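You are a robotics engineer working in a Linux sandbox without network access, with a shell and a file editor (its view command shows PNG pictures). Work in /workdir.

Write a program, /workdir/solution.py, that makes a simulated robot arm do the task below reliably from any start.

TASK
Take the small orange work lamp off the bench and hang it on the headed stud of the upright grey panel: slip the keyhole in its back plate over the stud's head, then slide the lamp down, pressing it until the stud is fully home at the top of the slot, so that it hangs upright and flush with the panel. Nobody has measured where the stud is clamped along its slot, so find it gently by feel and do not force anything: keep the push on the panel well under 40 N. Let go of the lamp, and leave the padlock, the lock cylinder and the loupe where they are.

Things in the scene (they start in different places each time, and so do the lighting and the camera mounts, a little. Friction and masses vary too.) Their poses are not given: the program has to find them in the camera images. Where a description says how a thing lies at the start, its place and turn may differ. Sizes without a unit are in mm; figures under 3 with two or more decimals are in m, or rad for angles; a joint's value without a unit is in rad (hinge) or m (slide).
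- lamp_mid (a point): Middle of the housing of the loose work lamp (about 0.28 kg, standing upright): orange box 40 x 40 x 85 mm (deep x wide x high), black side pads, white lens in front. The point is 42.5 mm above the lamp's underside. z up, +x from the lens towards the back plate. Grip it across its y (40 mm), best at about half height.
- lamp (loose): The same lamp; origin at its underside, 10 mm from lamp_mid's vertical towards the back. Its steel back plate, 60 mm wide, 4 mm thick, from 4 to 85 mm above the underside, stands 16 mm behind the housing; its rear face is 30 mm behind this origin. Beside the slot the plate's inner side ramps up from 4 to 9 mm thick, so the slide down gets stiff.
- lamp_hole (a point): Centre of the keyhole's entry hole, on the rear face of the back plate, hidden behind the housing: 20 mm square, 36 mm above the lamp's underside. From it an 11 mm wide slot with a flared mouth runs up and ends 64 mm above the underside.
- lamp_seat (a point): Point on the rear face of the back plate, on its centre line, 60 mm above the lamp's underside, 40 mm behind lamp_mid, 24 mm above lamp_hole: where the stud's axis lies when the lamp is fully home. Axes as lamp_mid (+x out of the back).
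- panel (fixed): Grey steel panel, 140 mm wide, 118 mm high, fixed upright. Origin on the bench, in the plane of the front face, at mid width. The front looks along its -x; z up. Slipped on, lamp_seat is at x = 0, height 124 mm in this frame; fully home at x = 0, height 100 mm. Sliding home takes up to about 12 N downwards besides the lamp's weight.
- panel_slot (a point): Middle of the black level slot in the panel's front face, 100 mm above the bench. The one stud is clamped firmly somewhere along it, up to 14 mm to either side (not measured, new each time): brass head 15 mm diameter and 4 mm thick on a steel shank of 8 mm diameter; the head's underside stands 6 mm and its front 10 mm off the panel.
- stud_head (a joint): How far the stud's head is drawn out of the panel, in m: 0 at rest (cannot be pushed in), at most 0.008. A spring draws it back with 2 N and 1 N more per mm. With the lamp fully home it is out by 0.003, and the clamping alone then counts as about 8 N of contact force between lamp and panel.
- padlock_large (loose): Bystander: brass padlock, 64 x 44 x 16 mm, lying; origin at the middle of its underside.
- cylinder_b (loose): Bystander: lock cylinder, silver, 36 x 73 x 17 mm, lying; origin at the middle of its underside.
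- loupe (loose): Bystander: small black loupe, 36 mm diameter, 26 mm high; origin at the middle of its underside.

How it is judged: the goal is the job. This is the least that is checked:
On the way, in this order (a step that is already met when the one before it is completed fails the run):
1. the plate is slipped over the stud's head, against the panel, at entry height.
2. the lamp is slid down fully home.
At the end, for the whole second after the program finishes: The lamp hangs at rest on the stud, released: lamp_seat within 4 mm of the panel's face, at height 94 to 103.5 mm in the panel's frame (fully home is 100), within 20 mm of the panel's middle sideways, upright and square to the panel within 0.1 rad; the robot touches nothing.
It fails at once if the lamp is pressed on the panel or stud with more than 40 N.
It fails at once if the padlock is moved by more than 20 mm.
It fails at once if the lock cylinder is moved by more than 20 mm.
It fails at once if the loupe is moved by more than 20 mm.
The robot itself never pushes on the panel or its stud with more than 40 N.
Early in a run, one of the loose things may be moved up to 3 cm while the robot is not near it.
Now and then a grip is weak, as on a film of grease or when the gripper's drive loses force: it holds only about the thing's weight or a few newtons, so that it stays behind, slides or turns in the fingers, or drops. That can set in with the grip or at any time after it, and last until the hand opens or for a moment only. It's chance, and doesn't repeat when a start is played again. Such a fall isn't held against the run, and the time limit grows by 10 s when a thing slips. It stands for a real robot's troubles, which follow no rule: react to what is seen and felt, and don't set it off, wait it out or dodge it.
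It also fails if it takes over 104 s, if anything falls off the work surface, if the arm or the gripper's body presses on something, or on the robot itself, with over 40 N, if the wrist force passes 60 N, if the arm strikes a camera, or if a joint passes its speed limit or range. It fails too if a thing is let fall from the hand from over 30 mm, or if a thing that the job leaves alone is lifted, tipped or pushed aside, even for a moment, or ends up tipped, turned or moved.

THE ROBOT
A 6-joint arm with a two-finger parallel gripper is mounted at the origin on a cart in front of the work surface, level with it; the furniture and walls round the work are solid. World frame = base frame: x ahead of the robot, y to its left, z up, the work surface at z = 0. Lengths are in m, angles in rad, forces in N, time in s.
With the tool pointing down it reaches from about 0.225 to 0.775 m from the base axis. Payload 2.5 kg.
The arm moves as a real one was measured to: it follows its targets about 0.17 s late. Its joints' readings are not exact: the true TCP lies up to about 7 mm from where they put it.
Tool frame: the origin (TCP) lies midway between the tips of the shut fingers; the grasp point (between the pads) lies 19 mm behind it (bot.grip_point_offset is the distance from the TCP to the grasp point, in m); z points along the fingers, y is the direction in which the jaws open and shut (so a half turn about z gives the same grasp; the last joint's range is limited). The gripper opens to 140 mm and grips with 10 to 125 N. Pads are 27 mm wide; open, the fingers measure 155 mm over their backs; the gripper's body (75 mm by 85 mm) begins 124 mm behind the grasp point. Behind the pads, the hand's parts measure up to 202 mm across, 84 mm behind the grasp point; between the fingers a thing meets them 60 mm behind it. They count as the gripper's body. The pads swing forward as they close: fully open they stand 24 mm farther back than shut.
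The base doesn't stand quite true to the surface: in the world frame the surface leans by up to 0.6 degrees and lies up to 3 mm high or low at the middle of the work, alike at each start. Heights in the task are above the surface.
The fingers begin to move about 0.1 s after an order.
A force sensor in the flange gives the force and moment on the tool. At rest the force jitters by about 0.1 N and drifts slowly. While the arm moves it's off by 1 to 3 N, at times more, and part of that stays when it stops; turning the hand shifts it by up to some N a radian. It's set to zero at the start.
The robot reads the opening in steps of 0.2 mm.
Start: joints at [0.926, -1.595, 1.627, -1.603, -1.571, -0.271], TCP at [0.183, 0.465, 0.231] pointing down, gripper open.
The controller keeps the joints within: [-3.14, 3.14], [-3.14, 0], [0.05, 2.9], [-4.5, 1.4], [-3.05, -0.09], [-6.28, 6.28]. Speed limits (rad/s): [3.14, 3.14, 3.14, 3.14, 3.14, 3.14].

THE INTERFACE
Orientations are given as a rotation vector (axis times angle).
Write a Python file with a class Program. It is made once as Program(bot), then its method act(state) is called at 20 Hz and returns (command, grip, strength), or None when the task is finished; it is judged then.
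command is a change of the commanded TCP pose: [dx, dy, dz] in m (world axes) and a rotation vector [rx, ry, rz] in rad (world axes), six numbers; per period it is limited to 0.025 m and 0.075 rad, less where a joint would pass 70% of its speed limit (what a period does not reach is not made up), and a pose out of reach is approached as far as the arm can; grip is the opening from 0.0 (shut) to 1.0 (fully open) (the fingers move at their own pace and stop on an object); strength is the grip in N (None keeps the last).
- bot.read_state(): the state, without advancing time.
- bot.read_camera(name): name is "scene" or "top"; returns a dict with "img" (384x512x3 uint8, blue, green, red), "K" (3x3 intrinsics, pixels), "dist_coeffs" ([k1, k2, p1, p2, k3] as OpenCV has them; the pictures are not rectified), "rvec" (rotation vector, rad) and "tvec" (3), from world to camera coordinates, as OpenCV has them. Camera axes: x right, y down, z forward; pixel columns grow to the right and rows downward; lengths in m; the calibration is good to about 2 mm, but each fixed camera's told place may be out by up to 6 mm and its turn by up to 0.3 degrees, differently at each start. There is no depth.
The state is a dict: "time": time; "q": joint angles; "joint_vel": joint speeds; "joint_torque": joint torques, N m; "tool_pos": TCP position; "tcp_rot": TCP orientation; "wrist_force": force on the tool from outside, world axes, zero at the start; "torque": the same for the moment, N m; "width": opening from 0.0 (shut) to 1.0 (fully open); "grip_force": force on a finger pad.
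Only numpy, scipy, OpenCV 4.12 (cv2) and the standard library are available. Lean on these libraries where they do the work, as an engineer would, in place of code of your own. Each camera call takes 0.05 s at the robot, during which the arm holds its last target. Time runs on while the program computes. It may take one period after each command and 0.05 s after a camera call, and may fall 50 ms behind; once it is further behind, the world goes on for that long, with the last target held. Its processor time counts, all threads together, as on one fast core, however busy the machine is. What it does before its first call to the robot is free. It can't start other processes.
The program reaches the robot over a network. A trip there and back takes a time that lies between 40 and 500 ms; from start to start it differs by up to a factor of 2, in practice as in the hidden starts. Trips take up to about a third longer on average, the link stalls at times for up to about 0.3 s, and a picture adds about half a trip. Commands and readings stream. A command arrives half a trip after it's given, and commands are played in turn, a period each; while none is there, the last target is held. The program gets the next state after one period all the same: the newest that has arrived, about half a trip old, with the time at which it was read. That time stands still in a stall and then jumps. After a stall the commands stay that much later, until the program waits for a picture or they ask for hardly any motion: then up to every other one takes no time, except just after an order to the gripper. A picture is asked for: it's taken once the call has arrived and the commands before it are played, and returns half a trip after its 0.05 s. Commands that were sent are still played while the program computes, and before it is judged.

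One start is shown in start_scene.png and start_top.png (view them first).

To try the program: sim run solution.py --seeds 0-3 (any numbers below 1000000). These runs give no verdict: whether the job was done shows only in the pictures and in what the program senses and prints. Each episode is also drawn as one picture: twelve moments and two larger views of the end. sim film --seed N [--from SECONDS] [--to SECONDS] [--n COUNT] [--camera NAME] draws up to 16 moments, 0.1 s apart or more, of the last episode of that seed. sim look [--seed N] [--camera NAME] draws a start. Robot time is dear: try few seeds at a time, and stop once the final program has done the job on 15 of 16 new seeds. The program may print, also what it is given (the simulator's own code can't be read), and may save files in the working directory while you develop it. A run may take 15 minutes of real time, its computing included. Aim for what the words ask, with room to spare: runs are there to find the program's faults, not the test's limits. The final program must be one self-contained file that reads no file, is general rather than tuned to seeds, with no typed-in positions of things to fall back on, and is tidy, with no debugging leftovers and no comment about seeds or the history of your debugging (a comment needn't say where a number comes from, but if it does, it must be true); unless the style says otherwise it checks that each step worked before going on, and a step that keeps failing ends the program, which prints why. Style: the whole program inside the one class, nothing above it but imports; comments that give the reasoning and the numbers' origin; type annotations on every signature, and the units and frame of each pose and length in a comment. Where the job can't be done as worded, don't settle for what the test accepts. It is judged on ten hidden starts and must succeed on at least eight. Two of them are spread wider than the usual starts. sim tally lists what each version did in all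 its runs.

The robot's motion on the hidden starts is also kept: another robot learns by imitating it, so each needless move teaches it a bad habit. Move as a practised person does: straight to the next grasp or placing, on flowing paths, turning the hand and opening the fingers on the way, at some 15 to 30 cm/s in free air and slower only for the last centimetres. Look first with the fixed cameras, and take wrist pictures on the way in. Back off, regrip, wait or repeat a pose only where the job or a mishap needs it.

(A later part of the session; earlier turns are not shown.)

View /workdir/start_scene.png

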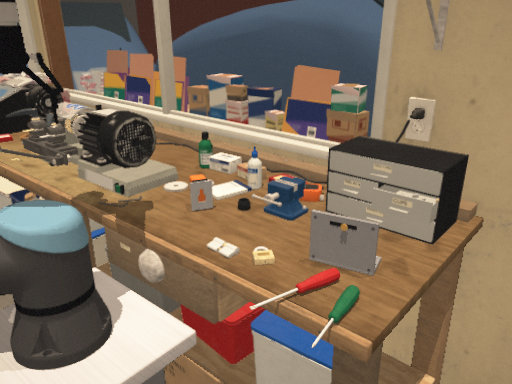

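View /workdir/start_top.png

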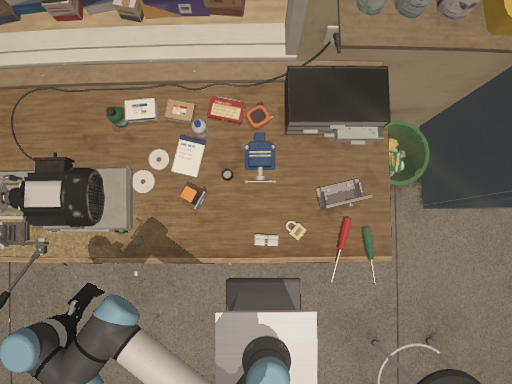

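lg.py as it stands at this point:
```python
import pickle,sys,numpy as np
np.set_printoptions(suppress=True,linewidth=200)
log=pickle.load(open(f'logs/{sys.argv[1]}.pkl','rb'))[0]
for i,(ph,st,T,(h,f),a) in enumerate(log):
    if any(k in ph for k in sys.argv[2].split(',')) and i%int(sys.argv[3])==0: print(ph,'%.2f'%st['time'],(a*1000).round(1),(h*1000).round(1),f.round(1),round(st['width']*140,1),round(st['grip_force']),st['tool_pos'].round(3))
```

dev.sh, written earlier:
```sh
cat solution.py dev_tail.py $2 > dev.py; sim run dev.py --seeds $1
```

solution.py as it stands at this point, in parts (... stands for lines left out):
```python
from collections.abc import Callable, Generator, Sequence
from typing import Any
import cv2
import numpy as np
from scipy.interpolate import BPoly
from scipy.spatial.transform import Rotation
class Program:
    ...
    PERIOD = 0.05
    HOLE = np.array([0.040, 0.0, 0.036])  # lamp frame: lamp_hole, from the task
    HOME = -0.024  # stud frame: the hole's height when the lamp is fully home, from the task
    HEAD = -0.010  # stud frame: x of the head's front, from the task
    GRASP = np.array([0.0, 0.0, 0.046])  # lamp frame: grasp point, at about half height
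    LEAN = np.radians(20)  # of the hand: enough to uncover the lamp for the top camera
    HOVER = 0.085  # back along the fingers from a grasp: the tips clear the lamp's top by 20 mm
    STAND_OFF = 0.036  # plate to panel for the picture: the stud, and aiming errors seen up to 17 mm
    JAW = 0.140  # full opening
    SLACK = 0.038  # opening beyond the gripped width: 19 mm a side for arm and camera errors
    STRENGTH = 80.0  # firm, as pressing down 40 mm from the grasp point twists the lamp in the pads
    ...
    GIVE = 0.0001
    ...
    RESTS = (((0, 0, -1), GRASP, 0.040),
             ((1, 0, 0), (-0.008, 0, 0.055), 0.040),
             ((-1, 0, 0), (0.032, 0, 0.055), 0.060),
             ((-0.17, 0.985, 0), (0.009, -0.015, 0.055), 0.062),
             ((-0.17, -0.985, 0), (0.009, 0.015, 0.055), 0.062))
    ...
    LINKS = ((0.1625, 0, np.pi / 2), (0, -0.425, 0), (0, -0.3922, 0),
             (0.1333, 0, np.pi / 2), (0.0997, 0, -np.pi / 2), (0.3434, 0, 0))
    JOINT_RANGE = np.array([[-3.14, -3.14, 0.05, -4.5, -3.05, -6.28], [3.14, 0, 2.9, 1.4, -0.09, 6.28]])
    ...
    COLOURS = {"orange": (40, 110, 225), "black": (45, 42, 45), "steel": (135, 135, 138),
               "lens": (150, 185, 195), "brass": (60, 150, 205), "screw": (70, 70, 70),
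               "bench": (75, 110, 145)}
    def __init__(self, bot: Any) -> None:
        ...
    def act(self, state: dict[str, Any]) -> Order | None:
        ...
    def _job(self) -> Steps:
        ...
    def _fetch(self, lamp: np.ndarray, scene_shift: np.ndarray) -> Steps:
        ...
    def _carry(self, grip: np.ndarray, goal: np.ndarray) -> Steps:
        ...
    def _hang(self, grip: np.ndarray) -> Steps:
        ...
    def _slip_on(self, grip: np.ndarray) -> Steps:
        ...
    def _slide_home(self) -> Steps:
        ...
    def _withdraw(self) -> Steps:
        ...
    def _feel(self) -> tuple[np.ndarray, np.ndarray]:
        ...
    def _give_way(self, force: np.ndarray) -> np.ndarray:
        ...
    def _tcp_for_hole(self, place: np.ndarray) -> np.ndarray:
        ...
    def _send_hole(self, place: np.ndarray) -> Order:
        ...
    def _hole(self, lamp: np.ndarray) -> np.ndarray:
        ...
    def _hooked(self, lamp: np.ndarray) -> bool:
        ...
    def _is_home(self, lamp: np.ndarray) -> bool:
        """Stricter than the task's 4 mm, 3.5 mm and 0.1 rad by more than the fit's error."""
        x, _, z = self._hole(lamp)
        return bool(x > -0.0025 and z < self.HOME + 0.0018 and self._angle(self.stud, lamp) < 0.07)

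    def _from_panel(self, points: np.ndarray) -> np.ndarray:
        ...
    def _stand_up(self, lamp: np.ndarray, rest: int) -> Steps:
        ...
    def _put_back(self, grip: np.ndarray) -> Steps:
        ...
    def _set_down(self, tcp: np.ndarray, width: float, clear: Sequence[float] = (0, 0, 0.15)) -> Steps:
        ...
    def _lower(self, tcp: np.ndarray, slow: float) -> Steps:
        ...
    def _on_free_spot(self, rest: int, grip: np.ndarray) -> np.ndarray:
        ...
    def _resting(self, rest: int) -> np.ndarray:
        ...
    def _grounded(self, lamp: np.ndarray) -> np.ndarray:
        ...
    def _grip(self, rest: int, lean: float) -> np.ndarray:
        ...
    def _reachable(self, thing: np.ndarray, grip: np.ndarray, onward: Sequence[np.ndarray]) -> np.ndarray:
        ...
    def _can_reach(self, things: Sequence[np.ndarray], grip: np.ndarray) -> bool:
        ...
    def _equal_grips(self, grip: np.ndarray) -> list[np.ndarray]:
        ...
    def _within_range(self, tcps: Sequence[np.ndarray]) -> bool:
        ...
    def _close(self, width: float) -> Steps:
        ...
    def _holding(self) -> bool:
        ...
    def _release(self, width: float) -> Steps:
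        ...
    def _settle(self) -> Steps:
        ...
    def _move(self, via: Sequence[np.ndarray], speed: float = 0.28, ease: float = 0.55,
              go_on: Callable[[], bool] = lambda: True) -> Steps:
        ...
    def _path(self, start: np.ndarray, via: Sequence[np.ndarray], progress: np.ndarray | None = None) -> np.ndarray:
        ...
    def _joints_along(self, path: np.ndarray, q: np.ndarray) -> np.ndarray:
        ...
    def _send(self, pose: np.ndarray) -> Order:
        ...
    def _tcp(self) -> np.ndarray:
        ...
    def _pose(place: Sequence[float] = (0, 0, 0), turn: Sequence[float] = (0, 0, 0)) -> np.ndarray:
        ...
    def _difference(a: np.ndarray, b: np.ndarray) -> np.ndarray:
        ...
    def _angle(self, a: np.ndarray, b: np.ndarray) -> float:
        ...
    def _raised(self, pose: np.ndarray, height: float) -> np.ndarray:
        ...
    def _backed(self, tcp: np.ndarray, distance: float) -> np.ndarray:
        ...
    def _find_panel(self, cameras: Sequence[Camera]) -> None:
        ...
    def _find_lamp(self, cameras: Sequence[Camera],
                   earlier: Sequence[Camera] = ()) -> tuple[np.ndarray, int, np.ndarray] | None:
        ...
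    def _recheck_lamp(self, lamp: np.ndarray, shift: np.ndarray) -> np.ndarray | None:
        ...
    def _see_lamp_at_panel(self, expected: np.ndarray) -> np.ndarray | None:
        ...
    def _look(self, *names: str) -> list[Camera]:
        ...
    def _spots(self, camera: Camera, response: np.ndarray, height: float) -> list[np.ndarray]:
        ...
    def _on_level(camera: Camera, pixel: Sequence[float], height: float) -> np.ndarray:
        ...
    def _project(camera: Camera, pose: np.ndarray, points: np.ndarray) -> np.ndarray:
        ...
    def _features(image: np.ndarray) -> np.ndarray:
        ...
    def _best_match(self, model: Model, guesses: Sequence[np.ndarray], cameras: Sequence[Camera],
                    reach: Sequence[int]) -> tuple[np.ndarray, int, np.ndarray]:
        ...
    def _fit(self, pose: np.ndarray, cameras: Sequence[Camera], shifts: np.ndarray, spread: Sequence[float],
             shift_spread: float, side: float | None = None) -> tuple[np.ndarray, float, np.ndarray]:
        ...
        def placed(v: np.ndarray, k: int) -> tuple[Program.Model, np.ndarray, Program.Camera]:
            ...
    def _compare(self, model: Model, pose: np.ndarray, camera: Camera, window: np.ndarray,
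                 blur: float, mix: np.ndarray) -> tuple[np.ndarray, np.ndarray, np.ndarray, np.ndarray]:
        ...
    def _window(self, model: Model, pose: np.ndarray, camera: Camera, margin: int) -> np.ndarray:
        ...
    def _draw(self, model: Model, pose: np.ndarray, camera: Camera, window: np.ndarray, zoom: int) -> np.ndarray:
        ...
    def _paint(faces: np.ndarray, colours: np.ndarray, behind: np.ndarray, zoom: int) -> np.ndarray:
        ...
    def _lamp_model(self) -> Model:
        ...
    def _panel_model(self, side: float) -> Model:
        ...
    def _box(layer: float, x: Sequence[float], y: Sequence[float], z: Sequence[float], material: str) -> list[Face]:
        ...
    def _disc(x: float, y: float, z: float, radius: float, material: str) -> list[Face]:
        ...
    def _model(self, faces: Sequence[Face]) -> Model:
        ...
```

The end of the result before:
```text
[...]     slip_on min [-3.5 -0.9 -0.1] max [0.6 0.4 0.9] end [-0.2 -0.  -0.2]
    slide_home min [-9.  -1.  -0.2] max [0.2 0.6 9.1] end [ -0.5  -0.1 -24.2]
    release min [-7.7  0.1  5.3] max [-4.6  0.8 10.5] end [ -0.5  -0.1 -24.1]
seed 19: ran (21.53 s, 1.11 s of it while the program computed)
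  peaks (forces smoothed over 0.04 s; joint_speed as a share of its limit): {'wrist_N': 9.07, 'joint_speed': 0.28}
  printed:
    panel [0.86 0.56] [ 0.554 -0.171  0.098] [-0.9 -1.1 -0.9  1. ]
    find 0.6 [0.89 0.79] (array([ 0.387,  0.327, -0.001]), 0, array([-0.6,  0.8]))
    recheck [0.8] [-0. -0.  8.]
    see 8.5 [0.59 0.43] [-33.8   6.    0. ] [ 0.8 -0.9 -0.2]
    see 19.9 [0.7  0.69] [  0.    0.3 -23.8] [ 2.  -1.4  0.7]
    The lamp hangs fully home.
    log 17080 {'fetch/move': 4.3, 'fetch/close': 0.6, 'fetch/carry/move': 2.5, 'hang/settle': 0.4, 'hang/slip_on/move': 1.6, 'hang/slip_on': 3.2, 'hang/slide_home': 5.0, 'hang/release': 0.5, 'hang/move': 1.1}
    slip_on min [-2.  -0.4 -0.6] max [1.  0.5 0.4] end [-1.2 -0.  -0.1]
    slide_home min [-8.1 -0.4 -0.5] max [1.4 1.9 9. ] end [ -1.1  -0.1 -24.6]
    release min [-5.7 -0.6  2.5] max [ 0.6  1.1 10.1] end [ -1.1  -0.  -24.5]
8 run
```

```bash
cd /workdir; python3 - <<'E'
s=open('solution.py').read()
s=s.replace("self._angle(self.stud, lamp) < 0.07","self._angle(self.stud, lamp) < 0.085").replace("""Stricter than the task's 4 mm, 3.5 mm and 0.1 rad by more than the fit's error.""","Whether the lamp is flush, down and square, with a margin on the task's 4 mm, 3.5 mm and 0.1 rad.")
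open('solution.py','w').write(s)
E
cat > fault.py <<'E'

Dev=Program
class Program(Dev):
    done=False;n=0
    def _slip_on(s,grip):
        if MODE=='aim' and not s.done: s.done=True;grip=s._pose((0,ARG[0],ARG[1]))@grip
        return (yield from Dev._slip_on(s,grip))
    def act(s,st):
        o=Dev.act(s,st)
        if o is None or s.done: return o
        ph=s.log[-1][0];c,g,f=o
        if MODE=='behind' and 'carry' in ph:
            if s.target[2,3]<.10 and s.n<25: g=.305;s.n+=1
            else: s.done=True
        if MODE=='drop' and 'carry' in ph and s.target[1,3]<ARG[0]:
            g=.36;s.n+=1;s.done=s.n>ARG[1]
        if MODE=='shift' and 'carry' in ph and s.target[1,3]<0:
            g=ARG[0];f=10;s.n+=1;s.done=s.n>ARG[1]
        if MODE=='slide':
            if 'slide' in ph and s.log[-1][3][0][2]<ARG[0] or s.n: g=.295;s.n=1
            if 'release' in ph: s.done=True
        return c,g,f
E
cat > f.sh <<'E'
(echo "MODE='$2';ARG=$3"; cat fault.py) > f_tail.py; sh dev.sh $1 f_tail.py | grep -v "^[0-9] run"
E
sh f.sh 20 aim "(.005,0)"; sh f.sh 21 aim "(-.003,-.004)"; sh f.sh 22 behind 0; sh f.sh 23-24 drop "(.1,5)"; sh f.sh 25 slide "(-.012,)"
```

```text
seed 20: ran (26.42 s, 1.1 s of it while the program computed)
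  peaks (forces smoothed over 0.04 s; joint_speed as a share of its limit): {'wrist_N': 11.33, 'joint_speed': 0.57}
  printed:
    panel [0.9  0.58] [ 0.536 -0.172  0.1  ] [ 2.3  1.8  0.2 -1.4]
    find 0.7 [0.77 0.8 ] (array([0.388, 0.258, 0.002]), 0, array([ 0.8, -1.8]))
    recheck [0.81] [-0.  0.  3.]
    see 9.4 [0.68 0.58] [-41.2   1.5  -3.8] [0.5 0.7 0.1]
    see 24.8 [0.78 0.75] [  0.5   2.4 -24.5] [ 0.7 -1.5 -0. ]
    The lamp hangs fully home.
    log 17186 {'fetch/move': 4.8, 'fetch/close': 0.6, 'fetch/carry/move': 2.6, 'hang/settle': 0.5, 'hang/slip_on/slip_on/move': 1.8, 'hang/slip_on/slip_on': 6.5, 'hang/slide_home': 5.4, 'hang/release': 0.6, 'hang/move': 1.1}
    slip_on min [-9.6 -1.5 -1.1] max [0.4 0.5 1.6] end [-0.2 -1.5 -0.8]
    slide_home min [-9.  -4.7 -0.4] max [1.6 0.1 9.3] end [ -0.3  -2.6 -25.2]
    release min [-5.7  0.1  3.3] max [-0.7  1.5 13.6] end [ -0.2  -2.5 -25.1]
seed 20 drawn, picture: /workdir/pics/film_39_20.png
seed 21: ran (26.56 s, 1.43 s of it while the program computed)
  peaks (forces smoothed over 0.04 s; joint_speed as a share of its limit): {'wrist_N': 32.36, 'joint_speed': 0.31}
  printed:
    panel [0.82 0.58] [ 0.463 -0.27   0.102] [-0.7  0.1  0.4 -1.9]
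    find 0.7 [0.85 0.84] (array([0.49 , 0.217, 0.002]), 0, array([-0.4, -2.7]))
    recheck [0.84] [ 0.  0. -9.]
    see 9.5 [0.47 0.5 ] [-34.1   5.3   1.2] [ 0.4  0.  -0.6]
    The end of the slot was not felt.
    see 22.2 [0.52 0.48] [ -0.4  -0.1 -24.8] [ 0.8 -1.3 -0.2]
    see 24.9 [0.62 0.73] [ -0.1  -0.2 -24.4] [ 2.  -1.4  0.3]
    The lamp hangs fully home.
    log 27027 {'fetch/move': 5.0, 'fetch/close': 0.6, 'fetch/carry/move': 2.4, 'hang/settle': 0.7, 'hang/slip_on/slip_on/move': 1.8, 'hang/slip_on/slip_on': 7.1, 'hang/slide_home': 3.5, 'hang/release': 1.6, 'hang/move': 1.1}
    slip_on min [-11.3  -1.   -0.7] max [0.9 1.4 2.7] end [-1.7  2.1 -1.7]
    slide_home min [-14.4  -0.7  -0.8] max [ 2.5  4.7 20.5] end [ -1.3   2.1 -21.5]
    release min [-8.7  3.1  8.7] max [-8.4  3.8  9.3] end [ -0.4  -0.1 -24.8]
seed 21 drawn, picture: /workdir/pics/film_40_21.png
seed 22: ran (50.25 s, 3.6 s of it while the program computed)
  peaks (forces smoothed over 0.04 s; joint_speed as a share of its limit): {'wrist_N': 21.63, 'joint_speed': 0.29}
  printed:
    panel [0.84 0.67] [ 0.592 -0.192  0.098] [ 1.4 -0.4  0.1  0.9]
    find 0.6 [0.7  0.83] (array([ 0.466,  0.153, -0.   ]), 0, array([-0.5,  0.7]))
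    recheck [0.84] [-0. -0.  4.]
    see 8.8 [0.41 0.49] [-31.1   5.5 -55.9] [ 0.6 -1.   0.9]
    The lamp has shifted in the fingers; putting it down for a new grip.
    find 18.1 [0.68 0.76] (array([ 0.462,  0.148, -0.001]), 0, array([-0.5,  0.4]))
    recheck [0.76] [-1. -1.  8.]
    The lamp slipped out of the fingers.
    recheck [0.35] None
    The lamp is no longer where it stood.
    find 28.7 [0.61 0.65] (array([ 0.468,  0.059, -0.001]), 0, array([-1.5,  0.7]))
    recheck [0.73] [-0. -0.  0.]
    see 37.1 [0.47 0.57] [-34.9   2.9  -0.8] [ 0.2 -1.6 -0. ]
    see 48.6 [0.64 0.72] [  0.9   0.8 -23.2] [ 1.2 -2.3  0.5]
    The lamp hangs fully home.
    log 19217 {'fetch/move': 16.9, 'fetch/close': 2.0, 'fetch/carry/move': 4.7, 'hang/settle': 0.9, 'hang/put_back/set_down/move': 4.0, 'hang/put_back/set_down/lower/move': 2.3, 'hang/put_back/set_down/lower/settle': 0.2, 'hang/put_back/set_down/lower': 0.0, 'hang/put_back/set_down/release': 0.5, 'move': 4.8, 'hang/slip_on/slip_on/move': 1.6, 'hang/slip_on/slip_on': 3.6, 'hang/slide_home': 4.7, 'hang/release': 0.5, 'hang/move': 1.1}
    slip_on min [-2.3 -1.2 -0.7] max [ 0.8 -0.   0.3] end [-0.3 -0.  -0.1]
    slide_home min [-6.7 -1.2 -0.4] max [-0.7  1.3  9. ] end [ -0.7  -0.3 -23.8]
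    release min [-4.8 -0.4 -0.8] max [ 1.   2.6 22.9] end [ -0.6  -0.4 -23.6]
seed 22 drawn, picture: /workdir/pics/film_41_22.png
seed 23: ran (38.69 s, 2.03 s of it while the program computed)
  peaks (forces smoothed over 0.04 s; joint_speed as a share of its limit): {'wrist_N': 15.03, 'joint_speed': 0.28}
  printed:
    panel [0.86 0.61] [ 0.585 -0.201  0.101] [ 1.   0.2 -0.3 -0.6]
    find 0.6 [0.85 0.81] (array([ 0.417,  0.08 , -0.   ]), 0, array([-0.9, -0.8]))
    recheck [0.79] [ 11. -22.  -4.]
    see 8.5 [0.48 0.6 ] [-38.2   1.2 -22.9] [0.3 0.2 0.2]
    The lamp has shifted in the fingers; putting it down for a new grip.
    find 17.4 [0.86 0.8 ] (array([0.417, 0.077, 0.   ]), 0, array([-1.5, -1.1]))
    recheck [0.8] [0. 0. 4.]
    see 25.2 [0.56 0.56] [-37.2   1.2  -0.8] [ 0.5 -0.5  0.1]
    see 37.1 [0.71 0.77] [  0.1   0.4 -23.9] [ 1.  -1.1  0.9]
    The lamp hangs fully home.
    log 20076 {'fetch/move': 10.0, 'fetch/close': 1.1, 'fetch/carry/move': 3.3, 'hang/settle': 1.1, 'hang/put_back/set_down/move': 3.8, 'hang/put_back/set_down/lower/move': 2.1, 'hang/put_back/set_down/lower/settle': 0.3, 'hang/put_back/set_down/lower': 0.1, 'hang/put_back/set_down/release': 0.4, 'move': 2.3, 'hang/slip_on/slip_on/move': 1.6, 'hang/slip_on/slip_on': 3.4, 'hang/slide_home': 5.3, 'hang/release': 0.5, 'hang/move': 1.1}
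    slip_on min [-2.  -0.3 -0.4] max [0.4 0.6 0.6] end [-0.4 -0.  -0.1]
    slide_home min [-6.6 -0.7 -0.1] max [2.2 0.7 9. ] end [ -0.2  -0.2 -25. ]
    release min [-5.7 -6.5 -1.8] max [-0.8  1.3 16. ] end [ -0.3  -0.1 -24.9]
seed 24: ran (33.88 s, 2.11 s of it while the program computed)
  peaks (forces smoothed over 0.04 s; joint_speed as a share of its limit): {'wrist_N': 9.48, 'joint_speed': 0.41}
  printed:
    panel [0.8  0.62] [ 0.531 -0.258  0.1  ] [-0.1  1.8  0.2  2.3]
    find 0.7 [0.71 0.79] (array([ 0.471,  0.259, -0.001]), 0, array([-0. ,  0.9]))
    recheck [0.84] [ -9. -27.   9.]
    The lamp slipped out of the fingers.
    find 11.1 [0.68 0.76] (array([ 0.457,  0.076, -0.001]), 0, array([0.4, 1.6]))
    recheck [0.78] [ 0.  0. 15.]
    see 20.1 [0.57 0.61] [-46.3  10.1  -0.9] [ 0.5 -0.   0.3]
    see 32.2 [0.67 0.77] [  0.4   0.7 -23.5] [ 1.3 -2.1  0.7]
    The lamp hangs fully home.
    log 25791 {'fetch/move': 10.7, 'fetch/close': 1.2, 'fetch/carry/move': 3.9, 'move': 2.9, 'hang/settle': 0.5, 'hang/slip_on/slip_on/move': 1.8, 'hang/slip_on/slip_on': 3.8, 'hang/slide_home': 4.9, 'hang/release': 0.5, 'hang/move': 1.1}
    slip_on min [-2.6 -0.4 -0.5] max [0.5 0.5 0.4] end [-0.4 -0.  -0.1]
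    slide_home min [-8.  -0.9 -0.3] max [0.4 2.1 9.1] end [ -0.6  -0.3 -24.4]
    release min [-5.9  2.   4.7] max [-3.4  2.5 10.6] end [ -0.6  -0.2 -24.4]
seed 23 drawn, picture: /workdir/pics/film_43_23.png
seed 24 drawn, picture: /workdir/pics/film_43_24.png
seed 25: ran (33.37 s, 1.53 s of it while the program computed)
  peaks (forces smoothed over 0.04 s; joint_speed as a share of its limit): {'wrist_N': 12.77, 'joint_speed': 0.57}
  printed:
    panel [0.83 0.63] [ 0.538 -0.22   0.098] [0.3 1.  1.6 0.8]
    find 0.8 [0.84 0.78] (array([ 0.476,  0.181, -0.001]), 0, array([0.7, 0.3]))
    recheck [0.81] [-1. -1. -8.]
    see 9.4 [0.68 0.55] [-44.7   1.   -2.4] [0.4 1.1 0.1]
    The end of the slot was not felt.
    see 21.9 [0.68 0.5 ] [  0.7   0.  -18.8] [ 0.3 -1.4  0.3]
    see 24.6 [0.77 0.75] [  0.2   0.5 -18.7] [ 0.9 -1.4  0.8]
    The lamp is not fully home; gripping it again.
    see 31.7 [0.78 0.75] [  0.1   0.3 -24.7] [ 2.1 -1.   0.7]
    The lamp hangs fully home.
    log 22016 {'fetch/move': 5.1, 'fetch/close': 0.6, 'fetch/carry/move': 2.3, 'hang/settle': 1.2, 'hang/slip_on/slip_on/move': 1.9, 'hang/slip_on/slip_on': 3.5, 'hang/slide_home': 9.0, 'hang/release': 2.1, 'hang/move': 4.4, 'hang/close': 0.6}
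    slip_on min [-2.8 -0.6 -0.7] max [0.3 0.1 0.7] end [-0.7 -0.  -0.1]
    slide_home min [-9.1 -1.  -2.5] max [1.3 2.8 9.5] end [  0.1   0.3 -24.1]
    release min [-7.9 -1.3 -0.5] max [0.5 2.4 9.8] end [  0.1   0.3 -24. ]
seed 25 drawn, picture: /workdir/pics/film_44_25.png
```

```bash
cd /workdir; python3 lg.py 19217 carry,put_back 4; python3 lg.py 27027 slip_on,slide 6; sim film --seed 22 --from 5 --to 29 --n 16
```

View /workdir/pics/film_41_22.png

```text
fetch/carry/move 5.62 [480.6 122.7  28.8] [480.8 122.7  28.2] [-1.5  0.1  5.2] 39.2 78 [0.471 0.157 0.028]
fetch/carry/move 5.82 [480.6 122.5  48.4] [480.9 122.7  28.2] [-1.3  0.2  4.9] 39.2 78 [0.471 0.157 0.028]
fetch/carry/move 6.01 [480.9 106.4  93.6] [480.8 122.7  28.2] [-0.8  0.6  2.9] 39.2 78 [0.471 0.157 0.028]
fetch/carry/move 6.22 [482.4  54.1 111.1] [480.4 122.7  33. ] [-0.3  0.7 -1.2] 42.7 0 [0.47  0.157 0.033]
fetch/carry/move 6.42 [484.3  -1.8 113.8] [480.8 119.9  61.7] [-0.6  2.3 -2. ] 42.7 0 [0.471 0.155 0.062]
fetch/carry/move 6.62 [486.7 -57.8 112.3] [482.1  90.4  97.8] [-0.3  1.  -1.2] 35.6 81 [0.474 0.125 0.098]
fetch/carry/move 6.83 [ 489.7 -113.6  108.7] [483.6  36.7 111.2] [-0.8  1.2 -2. ] 35.6 81 [0.48  0.072 0.111]
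fetch/carry/move 7.03 [ 493.9 -169.2  103.5] [485.6 -18.8 113. ] [ 0.4  1.1 -2.5] 35.6 81 [0.486 0.017 0.113]
fetch/carry/move 7.22 [ 500.  -217.7   96.6] [488.1 -74.5 111. ] [-0.8  1.4 -2.6] 35.6 81 [ 0.492 -0.039  0.111]
fetch/carry/move 7.42 [ 506.3 -234.5   91.1] [ 491.3 -127.9  107.2] [ 0.3  1.1 -3. ] 35.6 81 [ 0.499 -0.092  0.107]
hang/put_back/set_down/move 9.15 [-36.8   5.5 -53. ] [-31.    5.4 -55.9] [ 0.   1.9 -2.7] 35.6 81 [ 0.522 -0.197  0.09 ]
hang/put_back/set_down/move 9.35 [-65.8  15.2 -35.1] [-31.2   5.5 -55.8] [ 0.8  1.3 -2.9] 35.6 81 [ 0.522 -0.197  0.09 ]
hang/put_back/set_down/move 9.55 [-77.5  63.8 -13.7] [-38.4   5.7 -52.4] [ 1.6  1.9 -3.4] 35.6 81 [ 0.515 -0.197  0.094]
hang/put_back/set_down/move 9.76 [-77.5 117.7   1.2] [-63.5  19.  -34.7] [-0.8 -0.6 -2.4] 35.6 81 [ 0.489 -0.186  0.112]
hang/put_back/set_down/move 9.96 [-74.6 172.5  12.3] [-75.3  63.2 -14.4] [ 0.1  0.6 -2.4] 35.6 81 [ 0.474 -0.143  0.132]
hang/put_back/set_down/move 10.16 [-70.7 227.9  19.2] [-76.2 116.3   0.6] [ 1.   1.9 -2.6] 35.6 81 [ 0.469 -0.09   0.147]
hang/put_back/set_down/move 10.36 [-66.1 283.7  19.4] [-73.8 170.9  11.6] [-0.5  0.5 -2.7] 35.6 81 [ 0.468 -0.035  0.158]
hang/put_back/set_down/move 10.56 [-61.6 335.7   4. ] [-69.9 226.1  18.4] [ 0.   1.2 -2.7] 35.6 81 [0.468 0.02  0.165]
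hang/put_back/set_down/move 10.75 [-59.9 354.  -25.4] [-65.6 279.3  18.5] [-0.2  1.3 -2. ] 35.6 81 [0.468 0.073 0.165]
hang/put_back/set_down/move 10.95 [-59.9 354.4 -31.6] [-61.3 329.4   3.5] [ 0.5  2.9 -2.2] 35.6 81 [0.469 0.124 0.15 ]
hang/put_back/set_down/lower/move 11.16 [-59.9 354.4 -33.9] [-60.2 351.3 -22.6] [ 0.7  2.2 -2.9] 35.6 81 [0.468 0.146 0.124]
hang/put_back/set_down/lower/move 11.36 [-59.9 354.4 -44.6] [-60.  354.  -30.7] [ 0.3  2.  -2.8] 35.6 81 [0.468 0.148 0.116]
hang/put_back/set_down/lower/move 11.55 [-59.9 354.4 -51.3] [-59.9 354.2 -34. ] [ 0.3  1.1 -2.4] 35.6 81 [0.468 0.149 0.112]
hang/put_back/set_down/lower/settle 11.76 [-59.9 354.4 -51.6] [-59.9 354.2 -43.8] [ 0.9  1.5 -2.6] 35.6 81 [0.468 0.149 0.102]
hang/put_back/set_down/lower/settle 11.95 [-59.9 354.4 -51.6] [-60.  354.2 -50.2] [-0.1  1.4 -2.6] 35.6 81 [0.468 0.149 0.096]
hang/put_back/set_down/lower/move 12.15 [-59.9 354.4 -53.4] [-60.  354.3 -51.5] [ 0.1  1.1 -2.4] 35.6 81 [0.468 0.149 0.095]
hang/put_back/set_down/lower/move 12.36 [-59.9 354.4 -55.4] [-59.9 354.2 -51.8] [-0.2  1.5 -2.4] 35.6 81 [0.468 0.149 0.094]
hang/put_back/set_down/lower/move 12.56 [-59.9 354.4 -57.4] [-59.9 354.3 -53.3] [-0.1  1.4 -2.1] 35.6 81 [0.468 0.149 0.093]
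hang/put_back/set_down/lower/move 12.76 [-59.9 354.4 -59.4] [-59.9 354.2 -55.2] [-0.   1.6 -2.5] 35.6 81 [0.468 0.149 0.091]
hang/put_back/set_down/lower/move 12.95 [-59.9 354.4 -61.4] [-59.9 354.3 -57.1] [-0.1  1.5 -2.3] 35.6 81 [0.468 0.149 0.089]
hang/put_back/set_down/lower/move 13.16 [-59.9 354.4 -63.4] [-59.9 354.2 -59.2] [ 0.3  1.4 -2.6] 35.6 81 [0.468 0.149 0.087]
hang/put_back/set_down/lower/move 13.36 [-59.9 354.4 -65.4] [-60.  354.3 -61.2] [ 0.   1.9 -2.6] 35.6 81 [0.468 0.149 0.085]
hang/put_back/set_down/lower 13.55 [-59.6 354.2 -62.7] [-59.6 354.2 -62.7] [-1.5  1.9  5. ] 35.6 81 [0.469 0.149 0.084]
hang/put_back/set_down/release 13.75 [-59.6 354.2 -62.7] [-58.5 354.2 -63.4] [-3.8  2.2 18.1] 35.7 82 [0.47  0.149 0.083]
hang/put_back/set_down/release 13.95 [-59.6 354.2 -62.7] [-58.9 354.1 -63.1] [0.7 1.6 1.9] 35.6 81 [0.469 0.149 0.083]
hang/put_back/set_down/move 14.15 [-59.7 354.2 -62.2] [-59.3 354.1 -62.5] [-0.   1.9 -0.3] 66.3 0 [0.469 0.149 0.084]
hang/put_back/set_down/move 14.35 [-63.1 354.4 -52.3] [-59.3 354.1 -62.4] [ 0.   1.5 -0.2] 78.0 0 [0.469 0.149 0.084]
hang/put_back/set_down/move 14.55 [-71.8 354.6 -27.2] [-59.7 354.1 -61.6] [ 0.2  1.3 -0.5] 78.0 0 [0.469 0.149 0.085]
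hang/put_back/set_down/move 14.75 [-81.2 354.9   0. ] [-62.9 354.2 -52.4] [-0.   1.7 -1.3] 78.0 0 [0.465 0.148 0.094]
hang/put_back/set_down/move 14.94 [-86.6 355.1  15.6] [-70.2 354.4 -30.6] [-0.3  1.6 -1. ] 78.0 0 [0.458 0.148 0.116]
hang/put_back/set_down/move 15.15 [-87.3 355.1  17.6] [-79.4 354.7  -3.2] [ 0.6  1.8 -0.6] 78.0 0 [0.449 0.148 0.143]
fetch/carry/move 23.35 [ -61.   354.5 -117.9] [ -60.6  354.3 -118.3] [-1.4  1.5  2.8] 39.0 78 [0.468 0.149 0.028]
fetch/carry/move 23.55 [-61.  354.2 -98.3] [ -60.7  354.3 -118.4] [0.1 1.1 0.1] 39.8 9 [0.467 0.149 0.028]
fetch/carry/move 23.75 [-60.4 338.4 -53. ] [ -60.9  354.3 -116.8] [ 0.6  1.  -1.6] 39.8 7 [0.467 0.149 0.029]
fetch/carry/move 23.95 [-58.4 286.1 -35.3] [-60.8 353.7 -97.5] [ 0.7  1.6 -1.8] 39.8 5 [0.467 0.148 0.049]
fetch/carry/move 24.15 [-55.8 230.3 -32.7] [-59.3 336.2 -57.9] [0.  3.1 0.2] 39.5 7 [0.47  0.131 0.088]
fetch/carry/move 34.37 [ -60.7  267.  -117.9] [ -60.3  266.9 -118.2] [-1.5  1.5  4.3] 39.0 78 [0.474 0.061 0.028]
fetch/carry/move 34.57 [-60.7 266.9 -98.3] [ -60.3  266.9 -118.2] [-1.6  1.6  4.6] 39.0 78 [0.474 0.062 0.028]
fetch/carry/move 34.77 [-60.2 253.8 -51.7] [ -60.9  267.  -117.2] [ 0.2  0.9 -3.6] 39.0 79 [0.474 0.062 0.029]
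fetch/carry/move 34.96 [-57.4 202.2 -33.7] [ -60.9  266.6 -100.5] [-0.3  1.6 -4.5] 39.0 79 [0.474 0.061 0.046]
fetch/carry/move 35.17 [-53.7 146.3 -33.5] [-59.2 252.4 -58.5] [ 0.3  2.4 -1.7] 39.0 79 [0.476 0.047 0.088]
fetch/carry/move 35.37 [-48.9  90.7 -38. ] [-56.7 207.2 -36.7] [ 0.2  1.9 -2.6] 39.0 79 [0.482 0.002 0.11 ]
fetch/carry/move 35.57 [-42.1  37.5 -45.4] [-53.3 152.6 -33.8] [ 0.5  2.5 -2.1] 39.0 79 [ 0.49  -0.052  0.112]
fetch/carry/move 35.77 [-33.9   7.6 -53.2] [-48.4  94.9 -37.7] [ 0.2  2.2 -2.6] 39.0 79 [ 0.499 -0.109  0.109]
fetch/carry/move 35.98 [-30.8   5.3 -55.6] [-41.9  42.8 -44.7] [ 0.2  0.6 -2.4] 39.0 79 [ 0.509 -0.161  0.101]
hang/slip_on/slip_on/move 8.55 [-34.1   5.2   1.2] [-34.1   5.3   1.2] [0. 0. 0.] 39.2 78 [ 0.395 -0.255  0.095]
hang/slip_on/slip_on/move 10.00 [-23.3   0.8  -1.4] [-34.1   5.3   1.2] [ 0.7 -0.3  0. ] 39.2 78 [ 0.395 -0.256  0.094]
hang/slip_on/slip_on/move 10.30 [-13.   -3.4  -4. ] [-31.    4.    0.5] [ 0.1  0.5 -0.5] 39.2 78 [ 0.398 -0.258  0.094]
hang/slip_on/slip_on 10.60 [-13.   0.   0.] [-17.8   1.9   1.2] [ 0.4 -0.1 -0.2] 39.2 78 [ 0.41  -0.266  0.09 ]
hang/slip_on/slip_on 10.91 [-11.8  -0.    0. ] [-13.2   0.1   0. ] [-0.3 -0.3 -0. ] 39.2 78 [ 0.414 -0.268  0.089]
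hang/slip_on/slip_on 11.19 [-10.6   0.    0. ] [-12.6   0.   -0. ] [-0.3 -0.1  0. ] 39.2 78 [ 0.415 -0.269  0.089]
hang/slip_on/slip_on 11.49 [-9.4 -0.   0. ] [-11.4   0.   -0. ] [-0.  -0.1  0.2] 39.2 78 [ 0.416 -0.269  0.089]
hang/slip_on/slip_on 11.81 [-10.5   0.2   0.5] [-10.7   0.   -0.4] [-7.3  0.5  1.7] 39.2 78 [ 0.416 -0.269  0.089]
hang/slip_on/slip_on 12.10 [-10.5  -1.1   0.5] [-10.9   0.1  -0.4] [-4.4 -0.2 -0.4] 39.2 78 [ 0.416 -0.269  0.089]
hang/slip_on/slip_on 12.38 [-10.5  -1.4  -0.9] [-10.9  -0.    0.2] [-5.   1.2 -0.3] 39.2 78 [ 0.416 -0.269  0.089]
hang/slip_on/slip_on 12.69 [-10.7  -0.5  -2. ] [-11.   -1.2  -0.4] [-6.2  0.7  0.8] 39.2 78 [ 0.416 -0.27   0.089]
hang/slip_on/slip_on 12.99 [-10.7   1.   -2.2] [-11.   -1.2  -1.6] [-5.2 -0.6  0.9] 39.2 78 [ 0.416 -0.27   0.088]
hang/slip_on/slip_on 13.31 [-10.6   2.3  -1.4] [-11.   -0.   -2.4] [-3.7 -0.8 -0.1] 39.2 78 [ 0.416 -0.269  0.087]
hang/slip_on/slip_on 13.61 [-10.3   1.5  -2. ] [-10.7   1.5  -2. ] [ 0.6 -0.4  0.1] 39.2 78 [ 0.417 -0.268  0.087]
hang/slip_on/slip_on 13.91 [-10.2   2.5  -1. ] [-10.6   2.5  -1. ] [ 0.3 -0.2  0.4] 39.2 78 [ 0.417 -0.267  0.088]
hang/slip_on/slip_on 14.21 [-9.9  2.1 -1.6] [-10.3   2.1  -1.6] [ 0.8 -0.3  0.2] 39.2 78 [ 0.417 -0.267  0.088]
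hang/slip_on/slip_on 14.50 [-9.7  2.  -1.5] [-10.1   2.   -1.5] [ 0.4 -0.3 -0.1] 39.2 78 [ 0.417 -0.267  0.088]
hang/slip_on/slip_on 14.80 [-9.5  2.2 -1.4] [-9.8  2.2 -1.4] [ 0.3 -0.5  0.1] 39.2 78 [ 0.418 -0.267  0.088]
hang/slip_on/slip_on 15.11 [-9.2  2.1 -1.6] [-9.6  2.1 -1.6] [ 0.3 -0.1  0.1] 39.2 78 [ 0.418 -0.267  0.088]
hang/slip_on/slip_on 15.40 [-9.   2.1 -1.5] [-9.4  2.1 -1.5] [ 0.1 -0.1 -0.1] 39.2 78 [ 0.418 -0.267  0.088]
hang/slip_on/slip_on 15.71 [-8.5  2.2 -1.6] [-9.1  2.2 -1.5] [ 0.5 -0.2 -0.2] 39.2 78 [ 0.418 -0.267  0.088]
hang/slip_on/slip_on 16.01 [-7.3  2.2 -1.6] [-8.9  2.1 -1.6] [ 0.1 -0.1 -0.1] 39.2 78 [ 0.419 -0.267  0.088]
hang/slip_on/slip_on 16.30 [-5.4  2.2 -1.6] [-8.1  2.2 -1.6] [ 0.4 -0.3  0. ] 39.2 78 [ 0.419 -0.267  0.088]
hang/slip_on/slip_on 16.61 [-3.3  2.2 -1.6] [-6.7  2.2 -1.6] [-0.  -0.2 -0.2] 39.2 78 [ 0.421 -0.268  0.088]
hang/slip_on/slip_on 16.88 [-1.6  2.2 -1.6] [-4.9  2.2 -1.6] [ 0.  -0.2 -0.1] 39.2 78 [ 0.423 -0.268  0.088]
hang/slip_on/slip_on 17.21 [-0.8  2.2 -1.6] [-2.6  2.2 -1.6] [-0.1  0.   0. ] 39.2 78 [ 0.425 -0.269  0.088]
hang/slide_home 17.51 [-1.6  2.2 -1.9] [-1.6  2.1 -1.8] [-4.9 -0.4  1.1] 39.2 78 [ 0.426 -0.269  0.087]
hang/slide_home 17.80 [-1.6  2.2 -4. ] [-1.5  2.1 -2.1] [-10.6   0.3   2.1] 39.2 78 [ 0.426 -0.269  0.087]
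hang/slide_home 18.10 [-1.5  2.2 -6.1] [-1.7  2.2 -2.8] [-1.8 -0.   0.4] 39.2 79 [ 0.426 -0.269  0.086]
hang/slide_home 18.41 [-1.5  2.2 -8.2] [-1.7  2.2 -4.9] [-1.3 -0.2  0.6] 39.2 79 [ 0.426 -0.269  0.084]
hang/slide_home 18.70 [ -1.5   2.2 -10.3] [-1.6  2.2 -6.9] [-1.3 -0.1  0.5] 39.2 79 [ 0.426 -0.269  0.082]
hang/slide_home 19.01 [ -1.7   2.2 -12.4] [-1.6  2.2 -9. ] [-2.8  0.6  2.7] 39.2 78 [ 0.426 -0.269  0.08 ]
hang/slide_home 19.29 [ -1.8   2.2 -14.5] [ -1.6   2.3 -11. ] [-2.5  1.6  3.1] 39.2 78 [ 0.426 -0.269  0.078]
hang/slide_home 19.61 [ -1.8   2.2 -16.6] [ -1.6   2.3 -13. ] [-1.   1.3  3.2] 39.2 78 [ 0.426 -0.269  0.076]
hang/slide_home 19.91 [ -1.8   2.2 -18.7] [ -1.6   2.3 -15.1] [-0.4  1.5  3.9] 39.2 78 [ 0.426 -0.269  0.074]
hang/slide_home 20.21 [ -1.7   2.2 -20.8] [ -1.6   2.3 -17.2] [1.1 0.9 2.3] 39.2 78 [ 0.426 -0.269  0.072]
hang/slide_home 20.51 [ -1.6   2.2 -22.4] [ -1.6   2.3 -19.3] [1.1 1.1 2.4] 39.2 78 [ 0.426 -0.269  0.07 ]
hang/slide_home 20.80 [ -2.3   2.2 -23.3] [ -1.4   2.2 -21.1] [-6.3  2.9 10.7] 39.2 78 [ 0.426 -0.269  0.068]
picture: /workdir/pics/part_0_22.png
```

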